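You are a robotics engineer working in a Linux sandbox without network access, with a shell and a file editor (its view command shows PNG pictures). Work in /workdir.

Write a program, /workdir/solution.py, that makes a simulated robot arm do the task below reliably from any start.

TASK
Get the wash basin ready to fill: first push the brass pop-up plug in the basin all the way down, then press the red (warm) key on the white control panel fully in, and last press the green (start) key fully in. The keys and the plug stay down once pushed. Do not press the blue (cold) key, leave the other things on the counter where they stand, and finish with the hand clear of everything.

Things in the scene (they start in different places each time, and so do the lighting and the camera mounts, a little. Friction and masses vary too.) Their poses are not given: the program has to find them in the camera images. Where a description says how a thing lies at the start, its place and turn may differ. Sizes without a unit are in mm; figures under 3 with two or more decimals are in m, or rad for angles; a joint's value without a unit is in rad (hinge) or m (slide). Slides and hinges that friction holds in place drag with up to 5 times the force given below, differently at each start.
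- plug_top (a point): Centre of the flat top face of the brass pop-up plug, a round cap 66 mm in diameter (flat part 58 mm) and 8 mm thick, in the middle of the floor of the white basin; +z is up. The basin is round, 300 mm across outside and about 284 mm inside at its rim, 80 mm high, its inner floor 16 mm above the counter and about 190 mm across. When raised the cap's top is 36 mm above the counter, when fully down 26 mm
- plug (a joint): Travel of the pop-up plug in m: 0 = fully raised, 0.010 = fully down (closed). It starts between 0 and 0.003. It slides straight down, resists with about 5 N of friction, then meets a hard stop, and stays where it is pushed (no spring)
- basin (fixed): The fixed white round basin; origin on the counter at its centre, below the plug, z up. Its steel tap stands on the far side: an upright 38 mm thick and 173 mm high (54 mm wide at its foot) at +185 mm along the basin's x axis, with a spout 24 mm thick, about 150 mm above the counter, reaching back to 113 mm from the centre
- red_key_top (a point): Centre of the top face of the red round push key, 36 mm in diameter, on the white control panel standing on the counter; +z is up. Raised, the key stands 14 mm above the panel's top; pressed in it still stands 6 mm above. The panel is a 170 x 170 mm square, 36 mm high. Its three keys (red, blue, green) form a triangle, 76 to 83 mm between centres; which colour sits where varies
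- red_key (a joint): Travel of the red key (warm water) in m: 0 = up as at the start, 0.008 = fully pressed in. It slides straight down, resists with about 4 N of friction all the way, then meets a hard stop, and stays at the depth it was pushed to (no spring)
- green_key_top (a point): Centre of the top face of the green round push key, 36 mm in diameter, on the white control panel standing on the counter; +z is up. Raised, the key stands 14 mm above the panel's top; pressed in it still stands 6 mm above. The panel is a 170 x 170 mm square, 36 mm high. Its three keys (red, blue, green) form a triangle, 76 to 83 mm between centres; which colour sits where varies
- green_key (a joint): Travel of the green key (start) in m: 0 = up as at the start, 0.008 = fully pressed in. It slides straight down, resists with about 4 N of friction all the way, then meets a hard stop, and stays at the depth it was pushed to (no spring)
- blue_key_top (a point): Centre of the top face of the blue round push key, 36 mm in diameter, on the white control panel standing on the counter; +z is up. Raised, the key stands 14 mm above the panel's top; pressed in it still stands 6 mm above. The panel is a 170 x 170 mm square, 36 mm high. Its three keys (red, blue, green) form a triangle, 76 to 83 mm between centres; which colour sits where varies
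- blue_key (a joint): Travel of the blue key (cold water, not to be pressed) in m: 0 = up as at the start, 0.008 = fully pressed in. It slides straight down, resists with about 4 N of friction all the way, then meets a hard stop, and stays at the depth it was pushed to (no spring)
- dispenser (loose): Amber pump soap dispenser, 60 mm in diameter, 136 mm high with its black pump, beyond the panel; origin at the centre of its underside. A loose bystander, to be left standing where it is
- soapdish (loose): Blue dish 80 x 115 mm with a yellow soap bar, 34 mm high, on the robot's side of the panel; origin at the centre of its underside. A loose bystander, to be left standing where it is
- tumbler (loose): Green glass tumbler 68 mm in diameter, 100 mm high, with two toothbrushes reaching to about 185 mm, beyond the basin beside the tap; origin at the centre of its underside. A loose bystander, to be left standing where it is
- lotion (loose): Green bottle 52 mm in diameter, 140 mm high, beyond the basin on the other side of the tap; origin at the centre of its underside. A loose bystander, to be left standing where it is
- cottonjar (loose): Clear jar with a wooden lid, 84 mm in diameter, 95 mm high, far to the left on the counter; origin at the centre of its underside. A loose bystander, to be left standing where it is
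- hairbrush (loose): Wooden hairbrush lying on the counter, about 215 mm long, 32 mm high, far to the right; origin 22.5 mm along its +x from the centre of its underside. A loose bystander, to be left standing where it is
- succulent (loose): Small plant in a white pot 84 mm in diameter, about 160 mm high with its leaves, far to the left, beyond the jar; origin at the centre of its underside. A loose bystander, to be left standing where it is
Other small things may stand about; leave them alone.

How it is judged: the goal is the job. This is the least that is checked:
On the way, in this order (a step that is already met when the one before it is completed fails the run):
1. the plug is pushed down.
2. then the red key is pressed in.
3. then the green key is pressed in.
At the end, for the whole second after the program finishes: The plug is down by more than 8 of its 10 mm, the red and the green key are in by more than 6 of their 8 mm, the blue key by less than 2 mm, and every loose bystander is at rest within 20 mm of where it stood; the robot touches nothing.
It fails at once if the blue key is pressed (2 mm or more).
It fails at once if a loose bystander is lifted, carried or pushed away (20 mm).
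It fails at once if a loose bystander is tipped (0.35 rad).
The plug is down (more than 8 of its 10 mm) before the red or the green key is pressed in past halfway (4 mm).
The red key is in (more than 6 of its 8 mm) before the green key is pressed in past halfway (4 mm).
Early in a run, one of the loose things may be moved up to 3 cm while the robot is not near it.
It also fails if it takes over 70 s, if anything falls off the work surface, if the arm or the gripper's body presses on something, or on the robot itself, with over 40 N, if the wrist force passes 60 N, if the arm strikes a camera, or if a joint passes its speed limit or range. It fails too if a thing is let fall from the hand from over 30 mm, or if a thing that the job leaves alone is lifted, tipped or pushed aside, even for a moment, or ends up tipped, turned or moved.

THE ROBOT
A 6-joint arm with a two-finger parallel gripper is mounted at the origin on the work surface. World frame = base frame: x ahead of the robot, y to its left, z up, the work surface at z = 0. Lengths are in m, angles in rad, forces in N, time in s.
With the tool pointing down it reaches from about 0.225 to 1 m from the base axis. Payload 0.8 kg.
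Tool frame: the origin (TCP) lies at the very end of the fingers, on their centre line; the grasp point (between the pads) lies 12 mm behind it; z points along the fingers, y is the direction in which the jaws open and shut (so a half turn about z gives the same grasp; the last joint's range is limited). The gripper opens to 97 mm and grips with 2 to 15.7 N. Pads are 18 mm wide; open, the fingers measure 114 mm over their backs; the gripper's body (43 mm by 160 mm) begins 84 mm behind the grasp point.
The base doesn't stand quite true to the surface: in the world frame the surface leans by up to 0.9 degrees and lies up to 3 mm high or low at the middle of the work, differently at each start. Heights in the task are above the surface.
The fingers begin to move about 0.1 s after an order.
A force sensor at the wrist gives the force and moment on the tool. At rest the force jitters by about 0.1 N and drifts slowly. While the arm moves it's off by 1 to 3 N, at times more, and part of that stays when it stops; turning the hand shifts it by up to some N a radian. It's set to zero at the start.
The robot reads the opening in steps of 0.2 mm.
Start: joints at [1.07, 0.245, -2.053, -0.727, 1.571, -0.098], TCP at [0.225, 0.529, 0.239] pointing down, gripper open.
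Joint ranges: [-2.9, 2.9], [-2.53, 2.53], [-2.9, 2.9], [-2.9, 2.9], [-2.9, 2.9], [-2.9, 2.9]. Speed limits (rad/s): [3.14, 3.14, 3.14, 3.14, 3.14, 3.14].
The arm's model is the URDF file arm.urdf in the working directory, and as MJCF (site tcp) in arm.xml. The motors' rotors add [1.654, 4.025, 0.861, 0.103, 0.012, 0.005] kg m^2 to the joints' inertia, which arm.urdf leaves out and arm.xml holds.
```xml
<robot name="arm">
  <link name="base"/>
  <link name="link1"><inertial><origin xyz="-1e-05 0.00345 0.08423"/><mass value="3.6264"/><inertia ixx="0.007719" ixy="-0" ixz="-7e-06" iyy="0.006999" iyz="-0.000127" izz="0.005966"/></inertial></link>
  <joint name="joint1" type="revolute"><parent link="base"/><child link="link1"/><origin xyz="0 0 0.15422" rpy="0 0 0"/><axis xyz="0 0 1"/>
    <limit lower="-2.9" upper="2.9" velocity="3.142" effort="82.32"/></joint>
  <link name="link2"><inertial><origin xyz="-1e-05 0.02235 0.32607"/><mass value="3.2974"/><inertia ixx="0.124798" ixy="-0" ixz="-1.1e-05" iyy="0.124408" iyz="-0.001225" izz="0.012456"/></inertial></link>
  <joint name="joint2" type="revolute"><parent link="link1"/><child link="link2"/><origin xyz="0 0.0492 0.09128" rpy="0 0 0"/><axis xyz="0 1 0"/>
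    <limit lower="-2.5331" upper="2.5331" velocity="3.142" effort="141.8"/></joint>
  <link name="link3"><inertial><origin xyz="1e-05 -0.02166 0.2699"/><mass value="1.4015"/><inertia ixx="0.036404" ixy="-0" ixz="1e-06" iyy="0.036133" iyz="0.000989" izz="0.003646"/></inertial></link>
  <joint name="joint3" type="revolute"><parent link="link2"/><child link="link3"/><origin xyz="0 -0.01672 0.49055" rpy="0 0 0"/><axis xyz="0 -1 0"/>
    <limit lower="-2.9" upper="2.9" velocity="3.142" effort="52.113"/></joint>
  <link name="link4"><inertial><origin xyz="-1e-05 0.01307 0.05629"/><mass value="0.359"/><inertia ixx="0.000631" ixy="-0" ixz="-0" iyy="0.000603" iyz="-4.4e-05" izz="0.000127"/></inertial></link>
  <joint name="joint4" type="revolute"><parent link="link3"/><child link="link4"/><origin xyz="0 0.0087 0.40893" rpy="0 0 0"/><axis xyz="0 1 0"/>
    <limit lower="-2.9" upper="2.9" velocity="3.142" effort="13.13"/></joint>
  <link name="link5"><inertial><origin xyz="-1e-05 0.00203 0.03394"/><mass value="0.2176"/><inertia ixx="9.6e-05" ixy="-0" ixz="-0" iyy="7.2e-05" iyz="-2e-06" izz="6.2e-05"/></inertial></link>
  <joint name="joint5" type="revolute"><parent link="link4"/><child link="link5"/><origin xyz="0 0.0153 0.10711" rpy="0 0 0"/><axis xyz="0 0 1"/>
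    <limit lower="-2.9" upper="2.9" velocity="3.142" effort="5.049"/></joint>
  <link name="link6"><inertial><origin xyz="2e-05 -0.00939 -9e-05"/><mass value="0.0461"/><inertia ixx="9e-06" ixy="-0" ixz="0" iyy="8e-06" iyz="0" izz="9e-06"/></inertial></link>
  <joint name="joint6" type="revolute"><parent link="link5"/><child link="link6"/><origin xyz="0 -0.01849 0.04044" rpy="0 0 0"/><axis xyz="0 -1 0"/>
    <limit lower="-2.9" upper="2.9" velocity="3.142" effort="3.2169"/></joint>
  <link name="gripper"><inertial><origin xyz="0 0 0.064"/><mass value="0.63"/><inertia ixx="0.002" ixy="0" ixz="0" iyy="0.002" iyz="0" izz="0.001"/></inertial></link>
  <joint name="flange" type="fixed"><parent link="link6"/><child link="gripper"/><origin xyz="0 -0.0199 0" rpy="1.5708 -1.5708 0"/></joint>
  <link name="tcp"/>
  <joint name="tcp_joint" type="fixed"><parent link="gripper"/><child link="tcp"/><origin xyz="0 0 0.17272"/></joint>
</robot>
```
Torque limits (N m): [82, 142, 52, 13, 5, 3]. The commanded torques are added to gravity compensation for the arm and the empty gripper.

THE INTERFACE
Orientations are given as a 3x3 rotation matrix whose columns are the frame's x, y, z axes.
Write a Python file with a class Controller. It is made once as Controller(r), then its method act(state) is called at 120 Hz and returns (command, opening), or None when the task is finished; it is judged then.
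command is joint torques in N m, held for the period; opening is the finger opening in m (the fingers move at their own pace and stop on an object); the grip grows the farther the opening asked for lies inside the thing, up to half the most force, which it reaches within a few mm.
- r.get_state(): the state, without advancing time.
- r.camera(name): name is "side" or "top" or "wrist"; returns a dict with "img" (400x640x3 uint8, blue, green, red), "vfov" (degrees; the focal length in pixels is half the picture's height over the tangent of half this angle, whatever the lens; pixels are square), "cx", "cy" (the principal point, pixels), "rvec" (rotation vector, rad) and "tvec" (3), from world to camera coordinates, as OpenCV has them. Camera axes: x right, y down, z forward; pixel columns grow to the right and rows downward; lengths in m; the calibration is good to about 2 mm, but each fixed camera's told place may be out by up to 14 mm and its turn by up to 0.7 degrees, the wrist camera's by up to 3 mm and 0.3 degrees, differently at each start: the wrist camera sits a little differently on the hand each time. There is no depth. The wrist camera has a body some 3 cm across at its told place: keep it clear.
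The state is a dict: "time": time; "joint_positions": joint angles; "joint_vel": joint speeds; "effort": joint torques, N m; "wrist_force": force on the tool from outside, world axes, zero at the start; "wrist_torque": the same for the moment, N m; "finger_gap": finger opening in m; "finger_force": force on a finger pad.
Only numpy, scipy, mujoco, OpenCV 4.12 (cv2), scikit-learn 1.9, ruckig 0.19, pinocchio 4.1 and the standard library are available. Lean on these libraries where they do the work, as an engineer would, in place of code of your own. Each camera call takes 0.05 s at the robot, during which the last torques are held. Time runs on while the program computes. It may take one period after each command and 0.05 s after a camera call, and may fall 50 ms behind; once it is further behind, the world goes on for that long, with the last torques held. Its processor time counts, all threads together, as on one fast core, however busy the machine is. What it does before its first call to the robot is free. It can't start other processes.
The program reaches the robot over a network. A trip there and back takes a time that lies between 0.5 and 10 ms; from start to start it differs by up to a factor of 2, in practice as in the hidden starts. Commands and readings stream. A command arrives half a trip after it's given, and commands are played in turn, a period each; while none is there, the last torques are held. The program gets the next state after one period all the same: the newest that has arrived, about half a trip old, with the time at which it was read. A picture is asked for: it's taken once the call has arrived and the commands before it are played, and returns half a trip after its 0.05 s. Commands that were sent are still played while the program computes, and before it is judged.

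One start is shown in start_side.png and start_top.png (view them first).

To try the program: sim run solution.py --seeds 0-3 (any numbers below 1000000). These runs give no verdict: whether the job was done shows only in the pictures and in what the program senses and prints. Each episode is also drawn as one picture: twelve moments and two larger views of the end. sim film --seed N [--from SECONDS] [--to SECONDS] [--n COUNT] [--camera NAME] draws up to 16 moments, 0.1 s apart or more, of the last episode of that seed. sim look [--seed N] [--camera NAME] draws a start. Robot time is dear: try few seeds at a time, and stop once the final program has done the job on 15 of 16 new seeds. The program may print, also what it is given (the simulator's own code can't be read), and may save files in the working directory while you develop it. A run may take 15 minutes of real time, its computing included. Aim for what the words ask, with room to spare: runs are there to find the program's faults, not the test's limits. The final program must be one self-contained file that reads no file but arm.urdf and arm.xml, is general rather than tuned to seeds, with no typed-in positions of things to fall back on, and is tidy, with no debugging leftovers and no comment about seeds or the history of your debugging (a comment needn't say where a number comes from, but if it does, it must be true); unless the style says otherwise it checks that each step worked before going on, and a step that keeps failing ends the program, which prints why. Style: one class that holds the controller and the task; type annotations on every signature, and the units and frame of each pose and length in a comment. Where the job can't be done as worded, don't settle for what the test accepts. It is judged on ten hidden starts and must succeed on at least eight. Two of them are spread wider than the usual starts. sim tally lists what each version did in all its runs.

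View /workdir/start_side.png

View /workdir/start_top.png

```bash
cd /workdir; ls -la; cat arm.xml; sim --help; sim run --help; sim look --help; sim film --help; nproc
```

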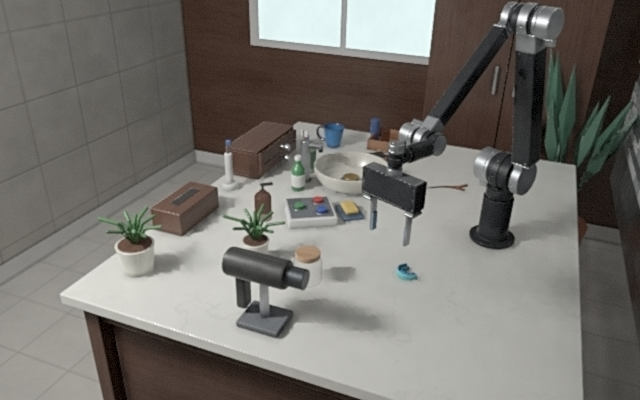

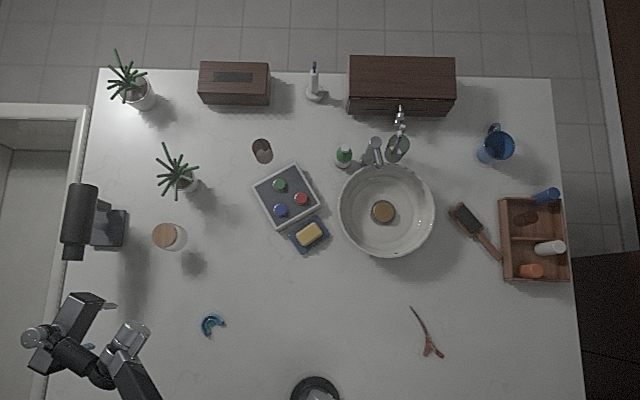

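```text
total 708
drwxr-xr-x  3 agent agent   4096 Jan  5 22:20 .
drwxr-xr-x 23 root  root    4096 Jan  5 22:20 ..
-rw-r--r--  1 agent agent   3025 Jan  1  1970 arm.urdf
-rw-r--r--  1 agent agent   2066 Jan  1  1970 arm.xml
drwxr-xr-x  2 agent agent   4096 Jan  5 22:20 pics
-rw-r--r--  1 agent agent 336020 Jan  1  1970 start_side.png
-rw-r--r--  1 agent agent 363967 Jan  1  1970 start_top.png
<mujoco model="arm">
  <compiler angle="radian" eulerseq="XYZ"/>
  <worldbody>
    <body name="link1" pos="0 0 0.15422" euler="0 0 0">
      <joint name="joint1" axis="0 0 1" range="-2.9 2.9" armature="1.65"/>
      <inertial pos="-1e-05 0.00345 0.08423" mass="3.6264" fullinertia="0.007719 0.006999 0.005966 -0 -7e-06 -0.000127"/>
      <body name="link2" pos="0 0.0492 0.09128" euler="0 0 0">
        <joint name="joint2" axis="0 1 0" range="-2.5331 2.5331" armature="4.02"/>
        <inertial pos="-1e-05 0.02235 0.32607" mass="3.2974" fullinertia="0.124798 0.124408 0.012456 -0 -1.1e-05 -0.001225"/>
        <body name="link3" pos="0 -0.01672 0.49055" euler="0 0 0">
          <joint name="joint3" axis="0 -1 0" range="-2.9 2.9" armature="0.861"/>
          <inertial pos="1e-05 -0.02166 0.2699" mass="1.4015" fullinertia="0.036404 0.036133 0.003646 -0 1e-06 0.000989"/>
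          <body name="link4" pos="0 0.0087 0.40893" euler="0 0 0">
            <joint name="joint4" axis="0 1 0" range="-2.9 2.9" armature="0.103"/>
            <inertial pos="-1e-05 0.01307 0.05629" mass="0.359" fullinertia="0.000631 0.000603 0.000127 -0 -0 -4.4e-05"/>
            <body name="link5" pos="0 0.0153 0.10711" euler="0 0 0">
              <joint name="joint5" axis="0 0 1" range="-2.9 2.9" armature="0.012"/>
              <inertial pos="-1e-05 0.00203 0.03394" mass="0.2176" fullinertia="9.6e-05 7.2e-05 6.2e-05 -0 -0 -2e-06"/>
              <body name="link6" pos="0 -0.01849 0.04044" euler="0 0 0">
                <joint name="joint6" axis="0 -1 0" range="-2.9 2.9" armature="0.00462"/>
                <inertial pos="2e-05 -0.00939 -9e-05" mass="0.0461" fullinertia="9e-06 8e-06 9e-06 -0 0 0"/>
                <body name="gripper" pos="0 -0.0199 0" euler="1.5708 -1.5708 0">
                  <inertial pos="0 0 0.064" mass="0.63" diaginertia="0.002 0.002 0.001"/>
                  <site name="tcp" pos="0 0 0.17272"/>
                </body>
              </body>
            </body>
          </body>
        </body>
      </body>
    </body>
  </worldbody>
</mujoco>usage: sim [-h] {run,look,film,tally} ...

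positional arguments:
  {run,look,film,tally}

options:
  -h, --help            show this help message and exit
usage: sim run [-h] [--seeds SEEDS] [--film] program

positional arguments:
  program

options:
  -h, --help     show this help message and exit
  --seeds SEEDS
  --film
usage: sim look [-h] [--seed SEED] [--camera CAMERA]

options:
  -h, --help       show this help message and exit
  --seed SEED
  --camera CAMERA
usage: sim film [-h] [--seed SEED] [--from START] [--to STOP] [--n N]
                [--camera CAMERA]

options:
  -h, --help       show this help message and exit
  --seed SEED
  --from START
  --to STOP
  --n N
  --camera CAMERA
4
```

```bash
cd /workdir; for s in 1 2 3 4 5 6; do sim look --seed $s --camera top; done; sim look --seed 1 --camera wrist; ls pics; sim tally
```

```text
picture: /workdir/pics/look_1.png
picture: /workdir/pics/look_2.png
picture: /workdir/pics/look_3.png
picture: /workdir/pics/look_4.png
picture: /workdir/pics/look_5.png
picture: /workdir/pics/look_6.png
picture: /workdir/pics/look_7.png
look_1.png
look_2.png
look_3.png
look_4.png
look_5.png
look_6.png
look_7.png
no runs yet
```

```bash
cd /workdir; python -c "
import cv2,numpy as np
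I=[cv2.imread(f'pics/look_{i}.png') for i in range(1,8)];print([i.shape for i in I])
cv2.imwrite('m.png',np.vstack([np.hstack(I[i:i+2]) for i in (0,2,4)]))"
```

View /workdir/m.png

View /workdir/pics/look_7.png

```text
[(400, 640, 3), (400, 640, 3), (400, 640, 3), (400, 640, 3), (400, 640, 3), (400, 640, 3), (400, 640, 3)]
```

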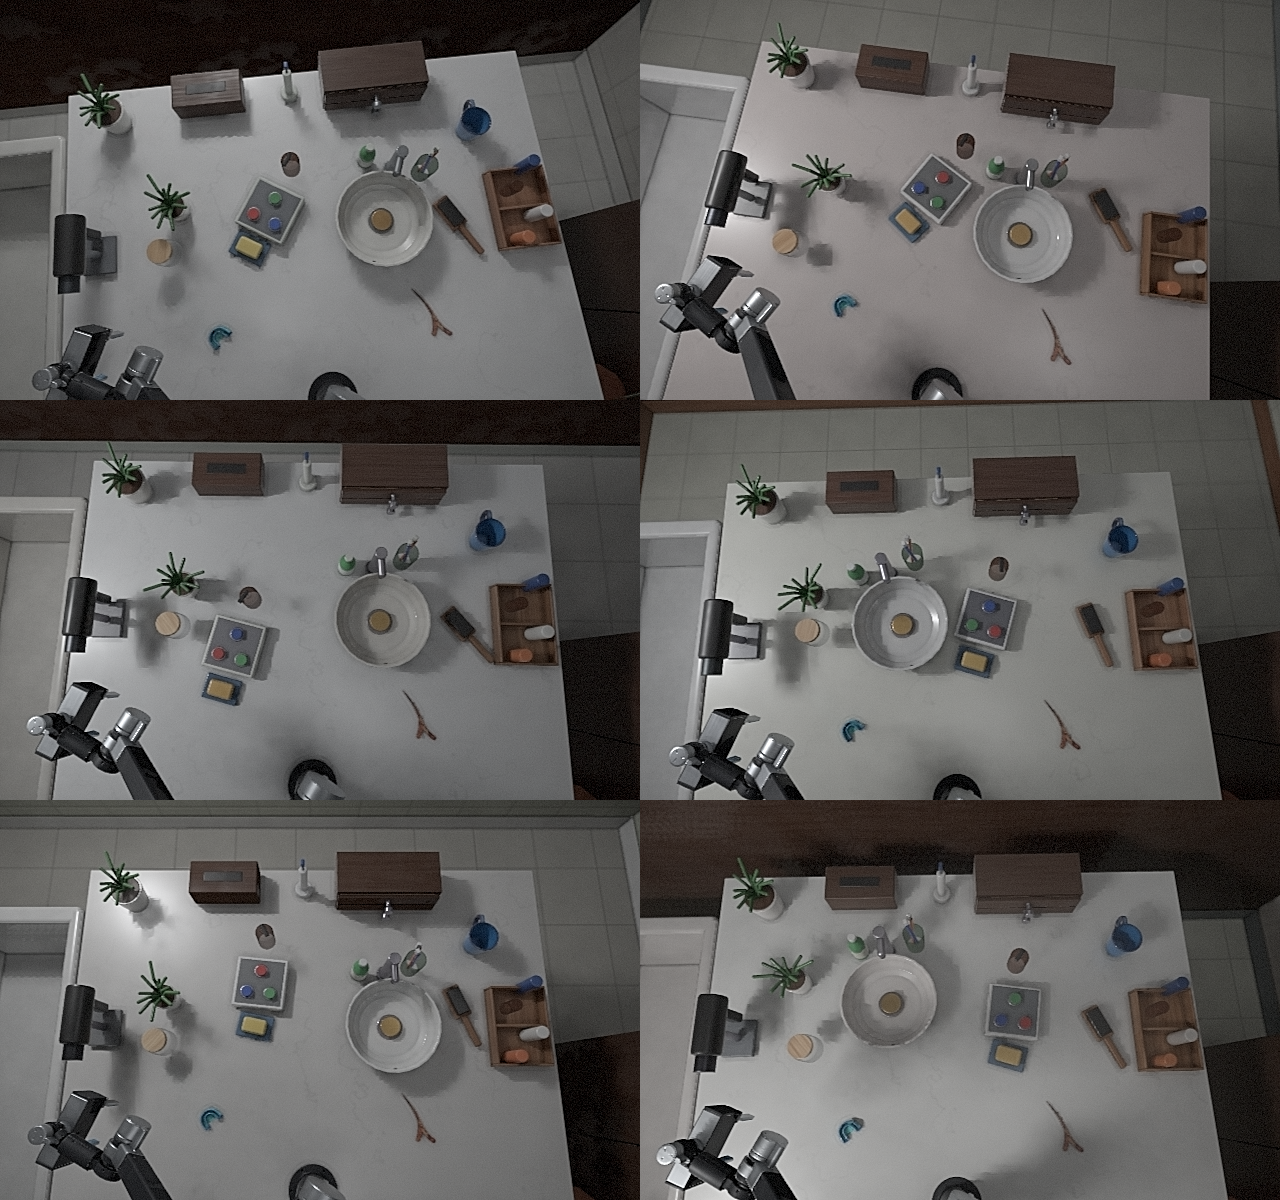

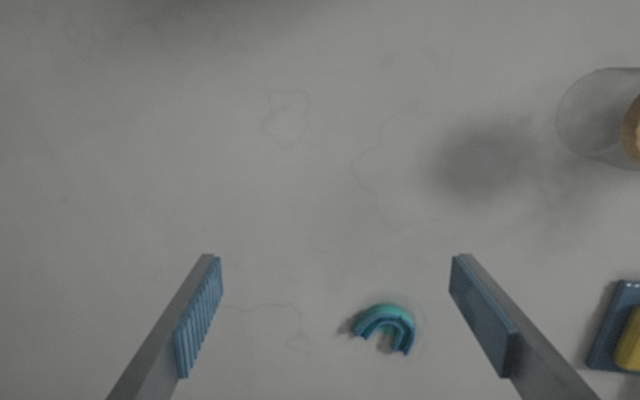

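```bash
cd /workdir; mkdir -p data; cat > probe.py <<'E'
import numpy as np, pickle, time, mujoco, cv2
class Controller:
    def __init__(s,r):
        s.r=r
    def act(s,st):
        d={n:s.r.camera(n) for n in('top','side','wrist')}; d['st']=st
        pickle.dump(d,open(f'/workdir/data/start_{time.time_ns()}.pkl','wb'))
        for n in ('top','side','wrist'):
            c=d[n];R=cv2.Rodrigues(np.array(c['rvec']))[0];print(n,c['vfov'],c['cx'],c['cy'],(-R.T@c['tvec']).round(3),R[2].round(3))
        return None
E
sim run probe.py --seeds 0-11; ls data; python -c "
import pickle,glob,mujoco,cv2,numpy as np
d=pickle.load(open(sorted(glob.glob('data/*'))[0],'rb'));print(d['st'])
m=mujoco.MjModel.from_xml_path('arm.xml');D=mujoco.MjData(m);D.qpos[:]=d['st']['joint_positions'];mujoco.mj_forward(m,D)
Rt=D.site_xmat[0].reshape(3,3);p=D.site_xpos[0];print(p,Rt)
c=d['wrist'];R=cv2.Rodrigues(np.array(c['rvec']))[0];print(Rt.T@(-R.T@c['tvec']-p),Rt.T@R.T, c.keys())"
```

```text
seed 0: ran (1.45 s)
  peaks (forces smoothed over 0.04 s; joint_speed as a share of its limit): {'wrist_N': 0.03, 'joint_speed': 0.0}
  printed:
    top 55.30295099586535 314.03730859604633 203.33398077378413 [ 0.331 -0.009  1.247] [ 0.203  0.009 -0.979]
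    side 40.311905094133394 328.89785809623186 195.18686428574884 [-0.047  1.641  0.941] [ 0.316 -0.832 -0.456]
    wrist 53.14804041578854 315.9912484619311 192.92078514404315 [0.247 0.608 0.391] [-0.117 -0.277 -0.954]
seed 1: ran (1.45 s)
  peaks (forces smoothed over 0.04 s; joint_speed as a share of its limit): {'wrist_N': 0.03, 'joint_speed': 0.0}
  printed:
    top 55.30295099586535 314.03730859604633 203.33398077378413 [0.335 0.027 1.223] [ 0.198 -0.018 -0.98 ]
    side 40.311905094133394 328.89785809623186 195.18686428574884 [-0.019  1.646  0.927] [ 0.296 -0.847 -0.442]
    wrist 53.14804041578854 315.9912484619311 192.92078514404315 [0.247 0.608 0.391] [-0.117 -0.277 -0.954]
seed 2: ran (1.46 s)
  peaks (forces smoothed over 0.04 s; joint_speed as a share of its limit): {'wrist_N': 0.03, 'joint_speed': 0.0}
  printed:
    top 55.30295099586535 314.03730859604633 203.33398077378413 [ 0.321 -0.02   1.228] [ 0.211  0.041 -0.977]
    side 40.311905094133394 328.89785809623186 195.18686428574884 [-0.046  1.652  0.946] [ 0.323 -0.835 -0.446]
    wrist 53.14804041578854 315.9912484619311 192.92078514404315 [0.247 0.608 0.391] [-0.117 -0.277 -0.954]
seed 3: ran (1.46 s)
  peaks (forces smoothed over 0.04 s; joint_speed as a share of its limit): {'wrist_N': 0.04, 'joint_speed': 0.0}
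  printed:
    top 55.30295099586535 314.03730859604633 203.33398077378413 [ 0.334 -0.015  1.255] [ 0.18   0.006 -0.984]
    side 40.311905094133394 328.89785809623186 195.18686428574884 [-0.044  1.663  0.917] [ 0.313 -0.842 -0.439]
    wrist 53.14804041578854 315.9912484619311 192.92078514404315 [0.247 0.608 0.391] [-0.117 -0.277 -0.954]
seed 4: ran (1.45 s)
  peaks (forces smoothed over 0.04 s; joint_speed as a share of its limit): {'wrist_N': 0.03, 'joint_speed': 0.0}
  printed:
    top 55.30295099586535 314.03730859604633 203.33398077378413 [ 3.490e-01 -1.000e-03  1.245e+00] [ 0.195 -0.003 -0.981]
    side 40.311905094133394 328.89785809623186 195.18686428574884 [-0.047  1.657  0.924] [ 0.322 -0.834 -0.448]
    wrist 53.14804041578854 315.9912484619311 192.92078514404315 [0.247 0.608 0.391] [-0.117 -0.277 -0.954]
seed 5: ran (1.46 s)
  peaks (forces smoothed over 0.04 s; joint_speed as a share of its limit): {'wrist_N': 0.04, 'joint_speed': 0.0}
  printed:
    top 55.30295099586535 314.03730859604633 203.33398077378413 [ 0.328 -0.014  1.249] [ 0.197  0.005 -0.98 ]
    side 40.311905094133394 328.89785809623186 195.18686428574884 [-0.045  1.632  0.964] [ 0.313 -0.83  -0.461]
    wrist 53.14804041578854 315.9912484619311 192.92078514404315 [0.247 0.608 0.391] [-0.117 -0.277 -0.954]
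seed 6: ran (1.45 s)
  peaks (forces smoothed over 0.04 s; joint_speed as a share of its limit): {'wrist_N': 0.03, 'joint_speed': 0.0}
  printed:
    top 55.30295099586535 314.03730859604633 203.33398077378413 [0.329 0.006 1.228] [ 0.216 -0.011 -0.976]
    side 40.311905094133394 328.89785809623186 195.18686428574884 [-0.039  1.678  0.931] [ 0.313 -0.84  -0.443]
    wrist 53.14804041578854 315.9912484619311 192.92078514404315 [0.247 0.608 0.391] [-0.117 -0.277 -0.954]
seed 7: ran (1.46 s)
  peaks (forces smoothed over 0.04 s; joint_speed as a share of its limit): {'wrist_N': 0.04, 'joint_speed': 0.0}
  printed:
    top 55.30295099586535 314.03730859604633 203.33398077378413 [ 0.294 -0.014  1.23 ] [ 0.235  0.029 -0.972]
    side 40.311905094133394 328.89785809623186 195.18686428574884 [-0.063  1.636  0.94 ] [ 0.327 -0.827 -0.457]
    wrist 53.14804041578854 315.9912484619311 192.92078514404315 [0.247 0.608 0.391] [-0.117 -0.277 -0.954]
seed 8: ran (1.46 s)
  peaks (forces smoothed over 0.04 s; joint_speed as a share of its limit): {'wrist_N': 0.03, 'joint_speed': 0.0}
  printed:
    top 55.30295099586535 314.03730859604633 203.33398077378413 [0.33  0.014 1.262] [ 0.198 -0.011 -0.98 ]
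    side 40.311905094133394 328.89785809623186 195.18686428574884 [-0.02   1.663  0.926] [ 0.307 -0.847 -0.433]
    wrist 53.14804041578854 315.9912484619311 192.92078514404315 [0.247 0.608 0.391] [-0.117 -0.277 -0.954]
seed 9: ran (1.45 s)
  peaks (forces smoothed over 0.04 s; joint_speed as a share of its limit): {'wrist_N': 0.04, 'joint_speed': 0.0}
  printed:
    top 55.30295099586535 314.03730859604633 203.33398077378413 [0.356 0.008 1.242] [ 0.2   0.01 -0.98]
    side 40.311905094133394 328.89785809623186 195.18686428574884 [-0.048  1.677  0.917] [ 0.324 -0.832 -0.45 ]
    wrist 53.14804041578854 315.9912484619311 192.92078514404315 [0.247 0.608 0.391] [-0.117 -0.277 -0.954]
seed 10: ran (1.46 s)
  peaks (forces smoothed over 0.04 s; joint_speed as a share of its limit): {'wrist_N': 0.03, 'joint_speed': 0.0}
  printed:
    top 55.30295099586535 314.03730859604633 203.33398077378413 [ 0.334 -0.017  1.246] [ 0.199  0.04  -0.979]
    side 40.311905094133394 328.89785809623186 195.18686428574884 [-0.028  1.674  0.94 ] [ 0.314 -0.836 -0.451]
    wrist 53.14804041578854 315.9912484619311 192.92078514404315 [0.247 0.608 0.391] [-0.117 -0.277 -0.954]
seed 11: ran (1.46 s)
  peaks (forces smoothed over 0.04 s; joint_speed as a share of its limit): {'wrist_N': 0.04, 'joint_speed': 0.0}
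  printed:
    top 55.30295099586535 314.03730859604633 203.33398077378413 [0.324 0.01  1.253] [ 0.178  0.01  -0.984]
    side 40.311905094133394 328.89785809623186 195.18686428574884 [-0.033  1.639  0.923] [ 0.329 -0.839 -0.433]
    wrist 53.14804041578854 315.9912484619311 192.92078514404315 [0.247 0.608 0.391] [-0.117 -0.277 -0.954]
12 run
start_1799187819194802914.pkl
start_1799187819218455898.pkl
start_1799187819257562037.pkl
start_1799187820008530547.pkl
start_1799187821032030386.pkl
start_1799187821055252298.pkl
start_1799187821203176333.pkl
start_1799187822752695753.pkl
start_1799187823844889337.pkl
start_1799187823970713622.pkl
start_1799187823999360977.pkl
start_1799187825217271305.pkl
{'time': 0.0, 'joint_positions': array([ 1.06964752,  0.24581969, -2.05319977, -0.72617401,  1.57077702,
       -0.09835968]), 'joint_vel': array([-0.00043992, -0.00060033,  0.00087523,  0.00050641,  0.00084765,
       -0.00107669]), 'effort': array([ 4.05039480e-02, -1.38172751e+01,  7.93287878e+00, -1.53950933e+00,
       -7.44255065e-03, -4.13691627e-02]), 'wrist_force': array([0., 0., 0.]), 'wrist_torque': array([-0.00016663,  0.00157694,  0.00118916]), 'finger_force': 0.0, 'finger_gap': 0.096638}
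[0.22513271 0.52853315 0.23773015] [[ 3.91988150e-01  9.19969754e-01 -9.70910155e-04]
 [ 9.19968002e-01 -3.91989308e-01 -1.80497762e-03]
 [-2.04111121e-03 -1.85676439e-04 -9.99997900e-01]]
[ 0.08179934 -0.01107297 -0.15366174] [[-1.01213792e-04 -9.54174915e-01 -2.99249430e-01]
 [ 9.99999552e-01 -3.78267872e-04  8.67904636e-04]
 [-9.41329277e-04 -2.99249208e-01  9.54174526e-01]] dict_keys(['img', 'vfov', 'cx', 'cy', 'rvec', 'tvec'])
```

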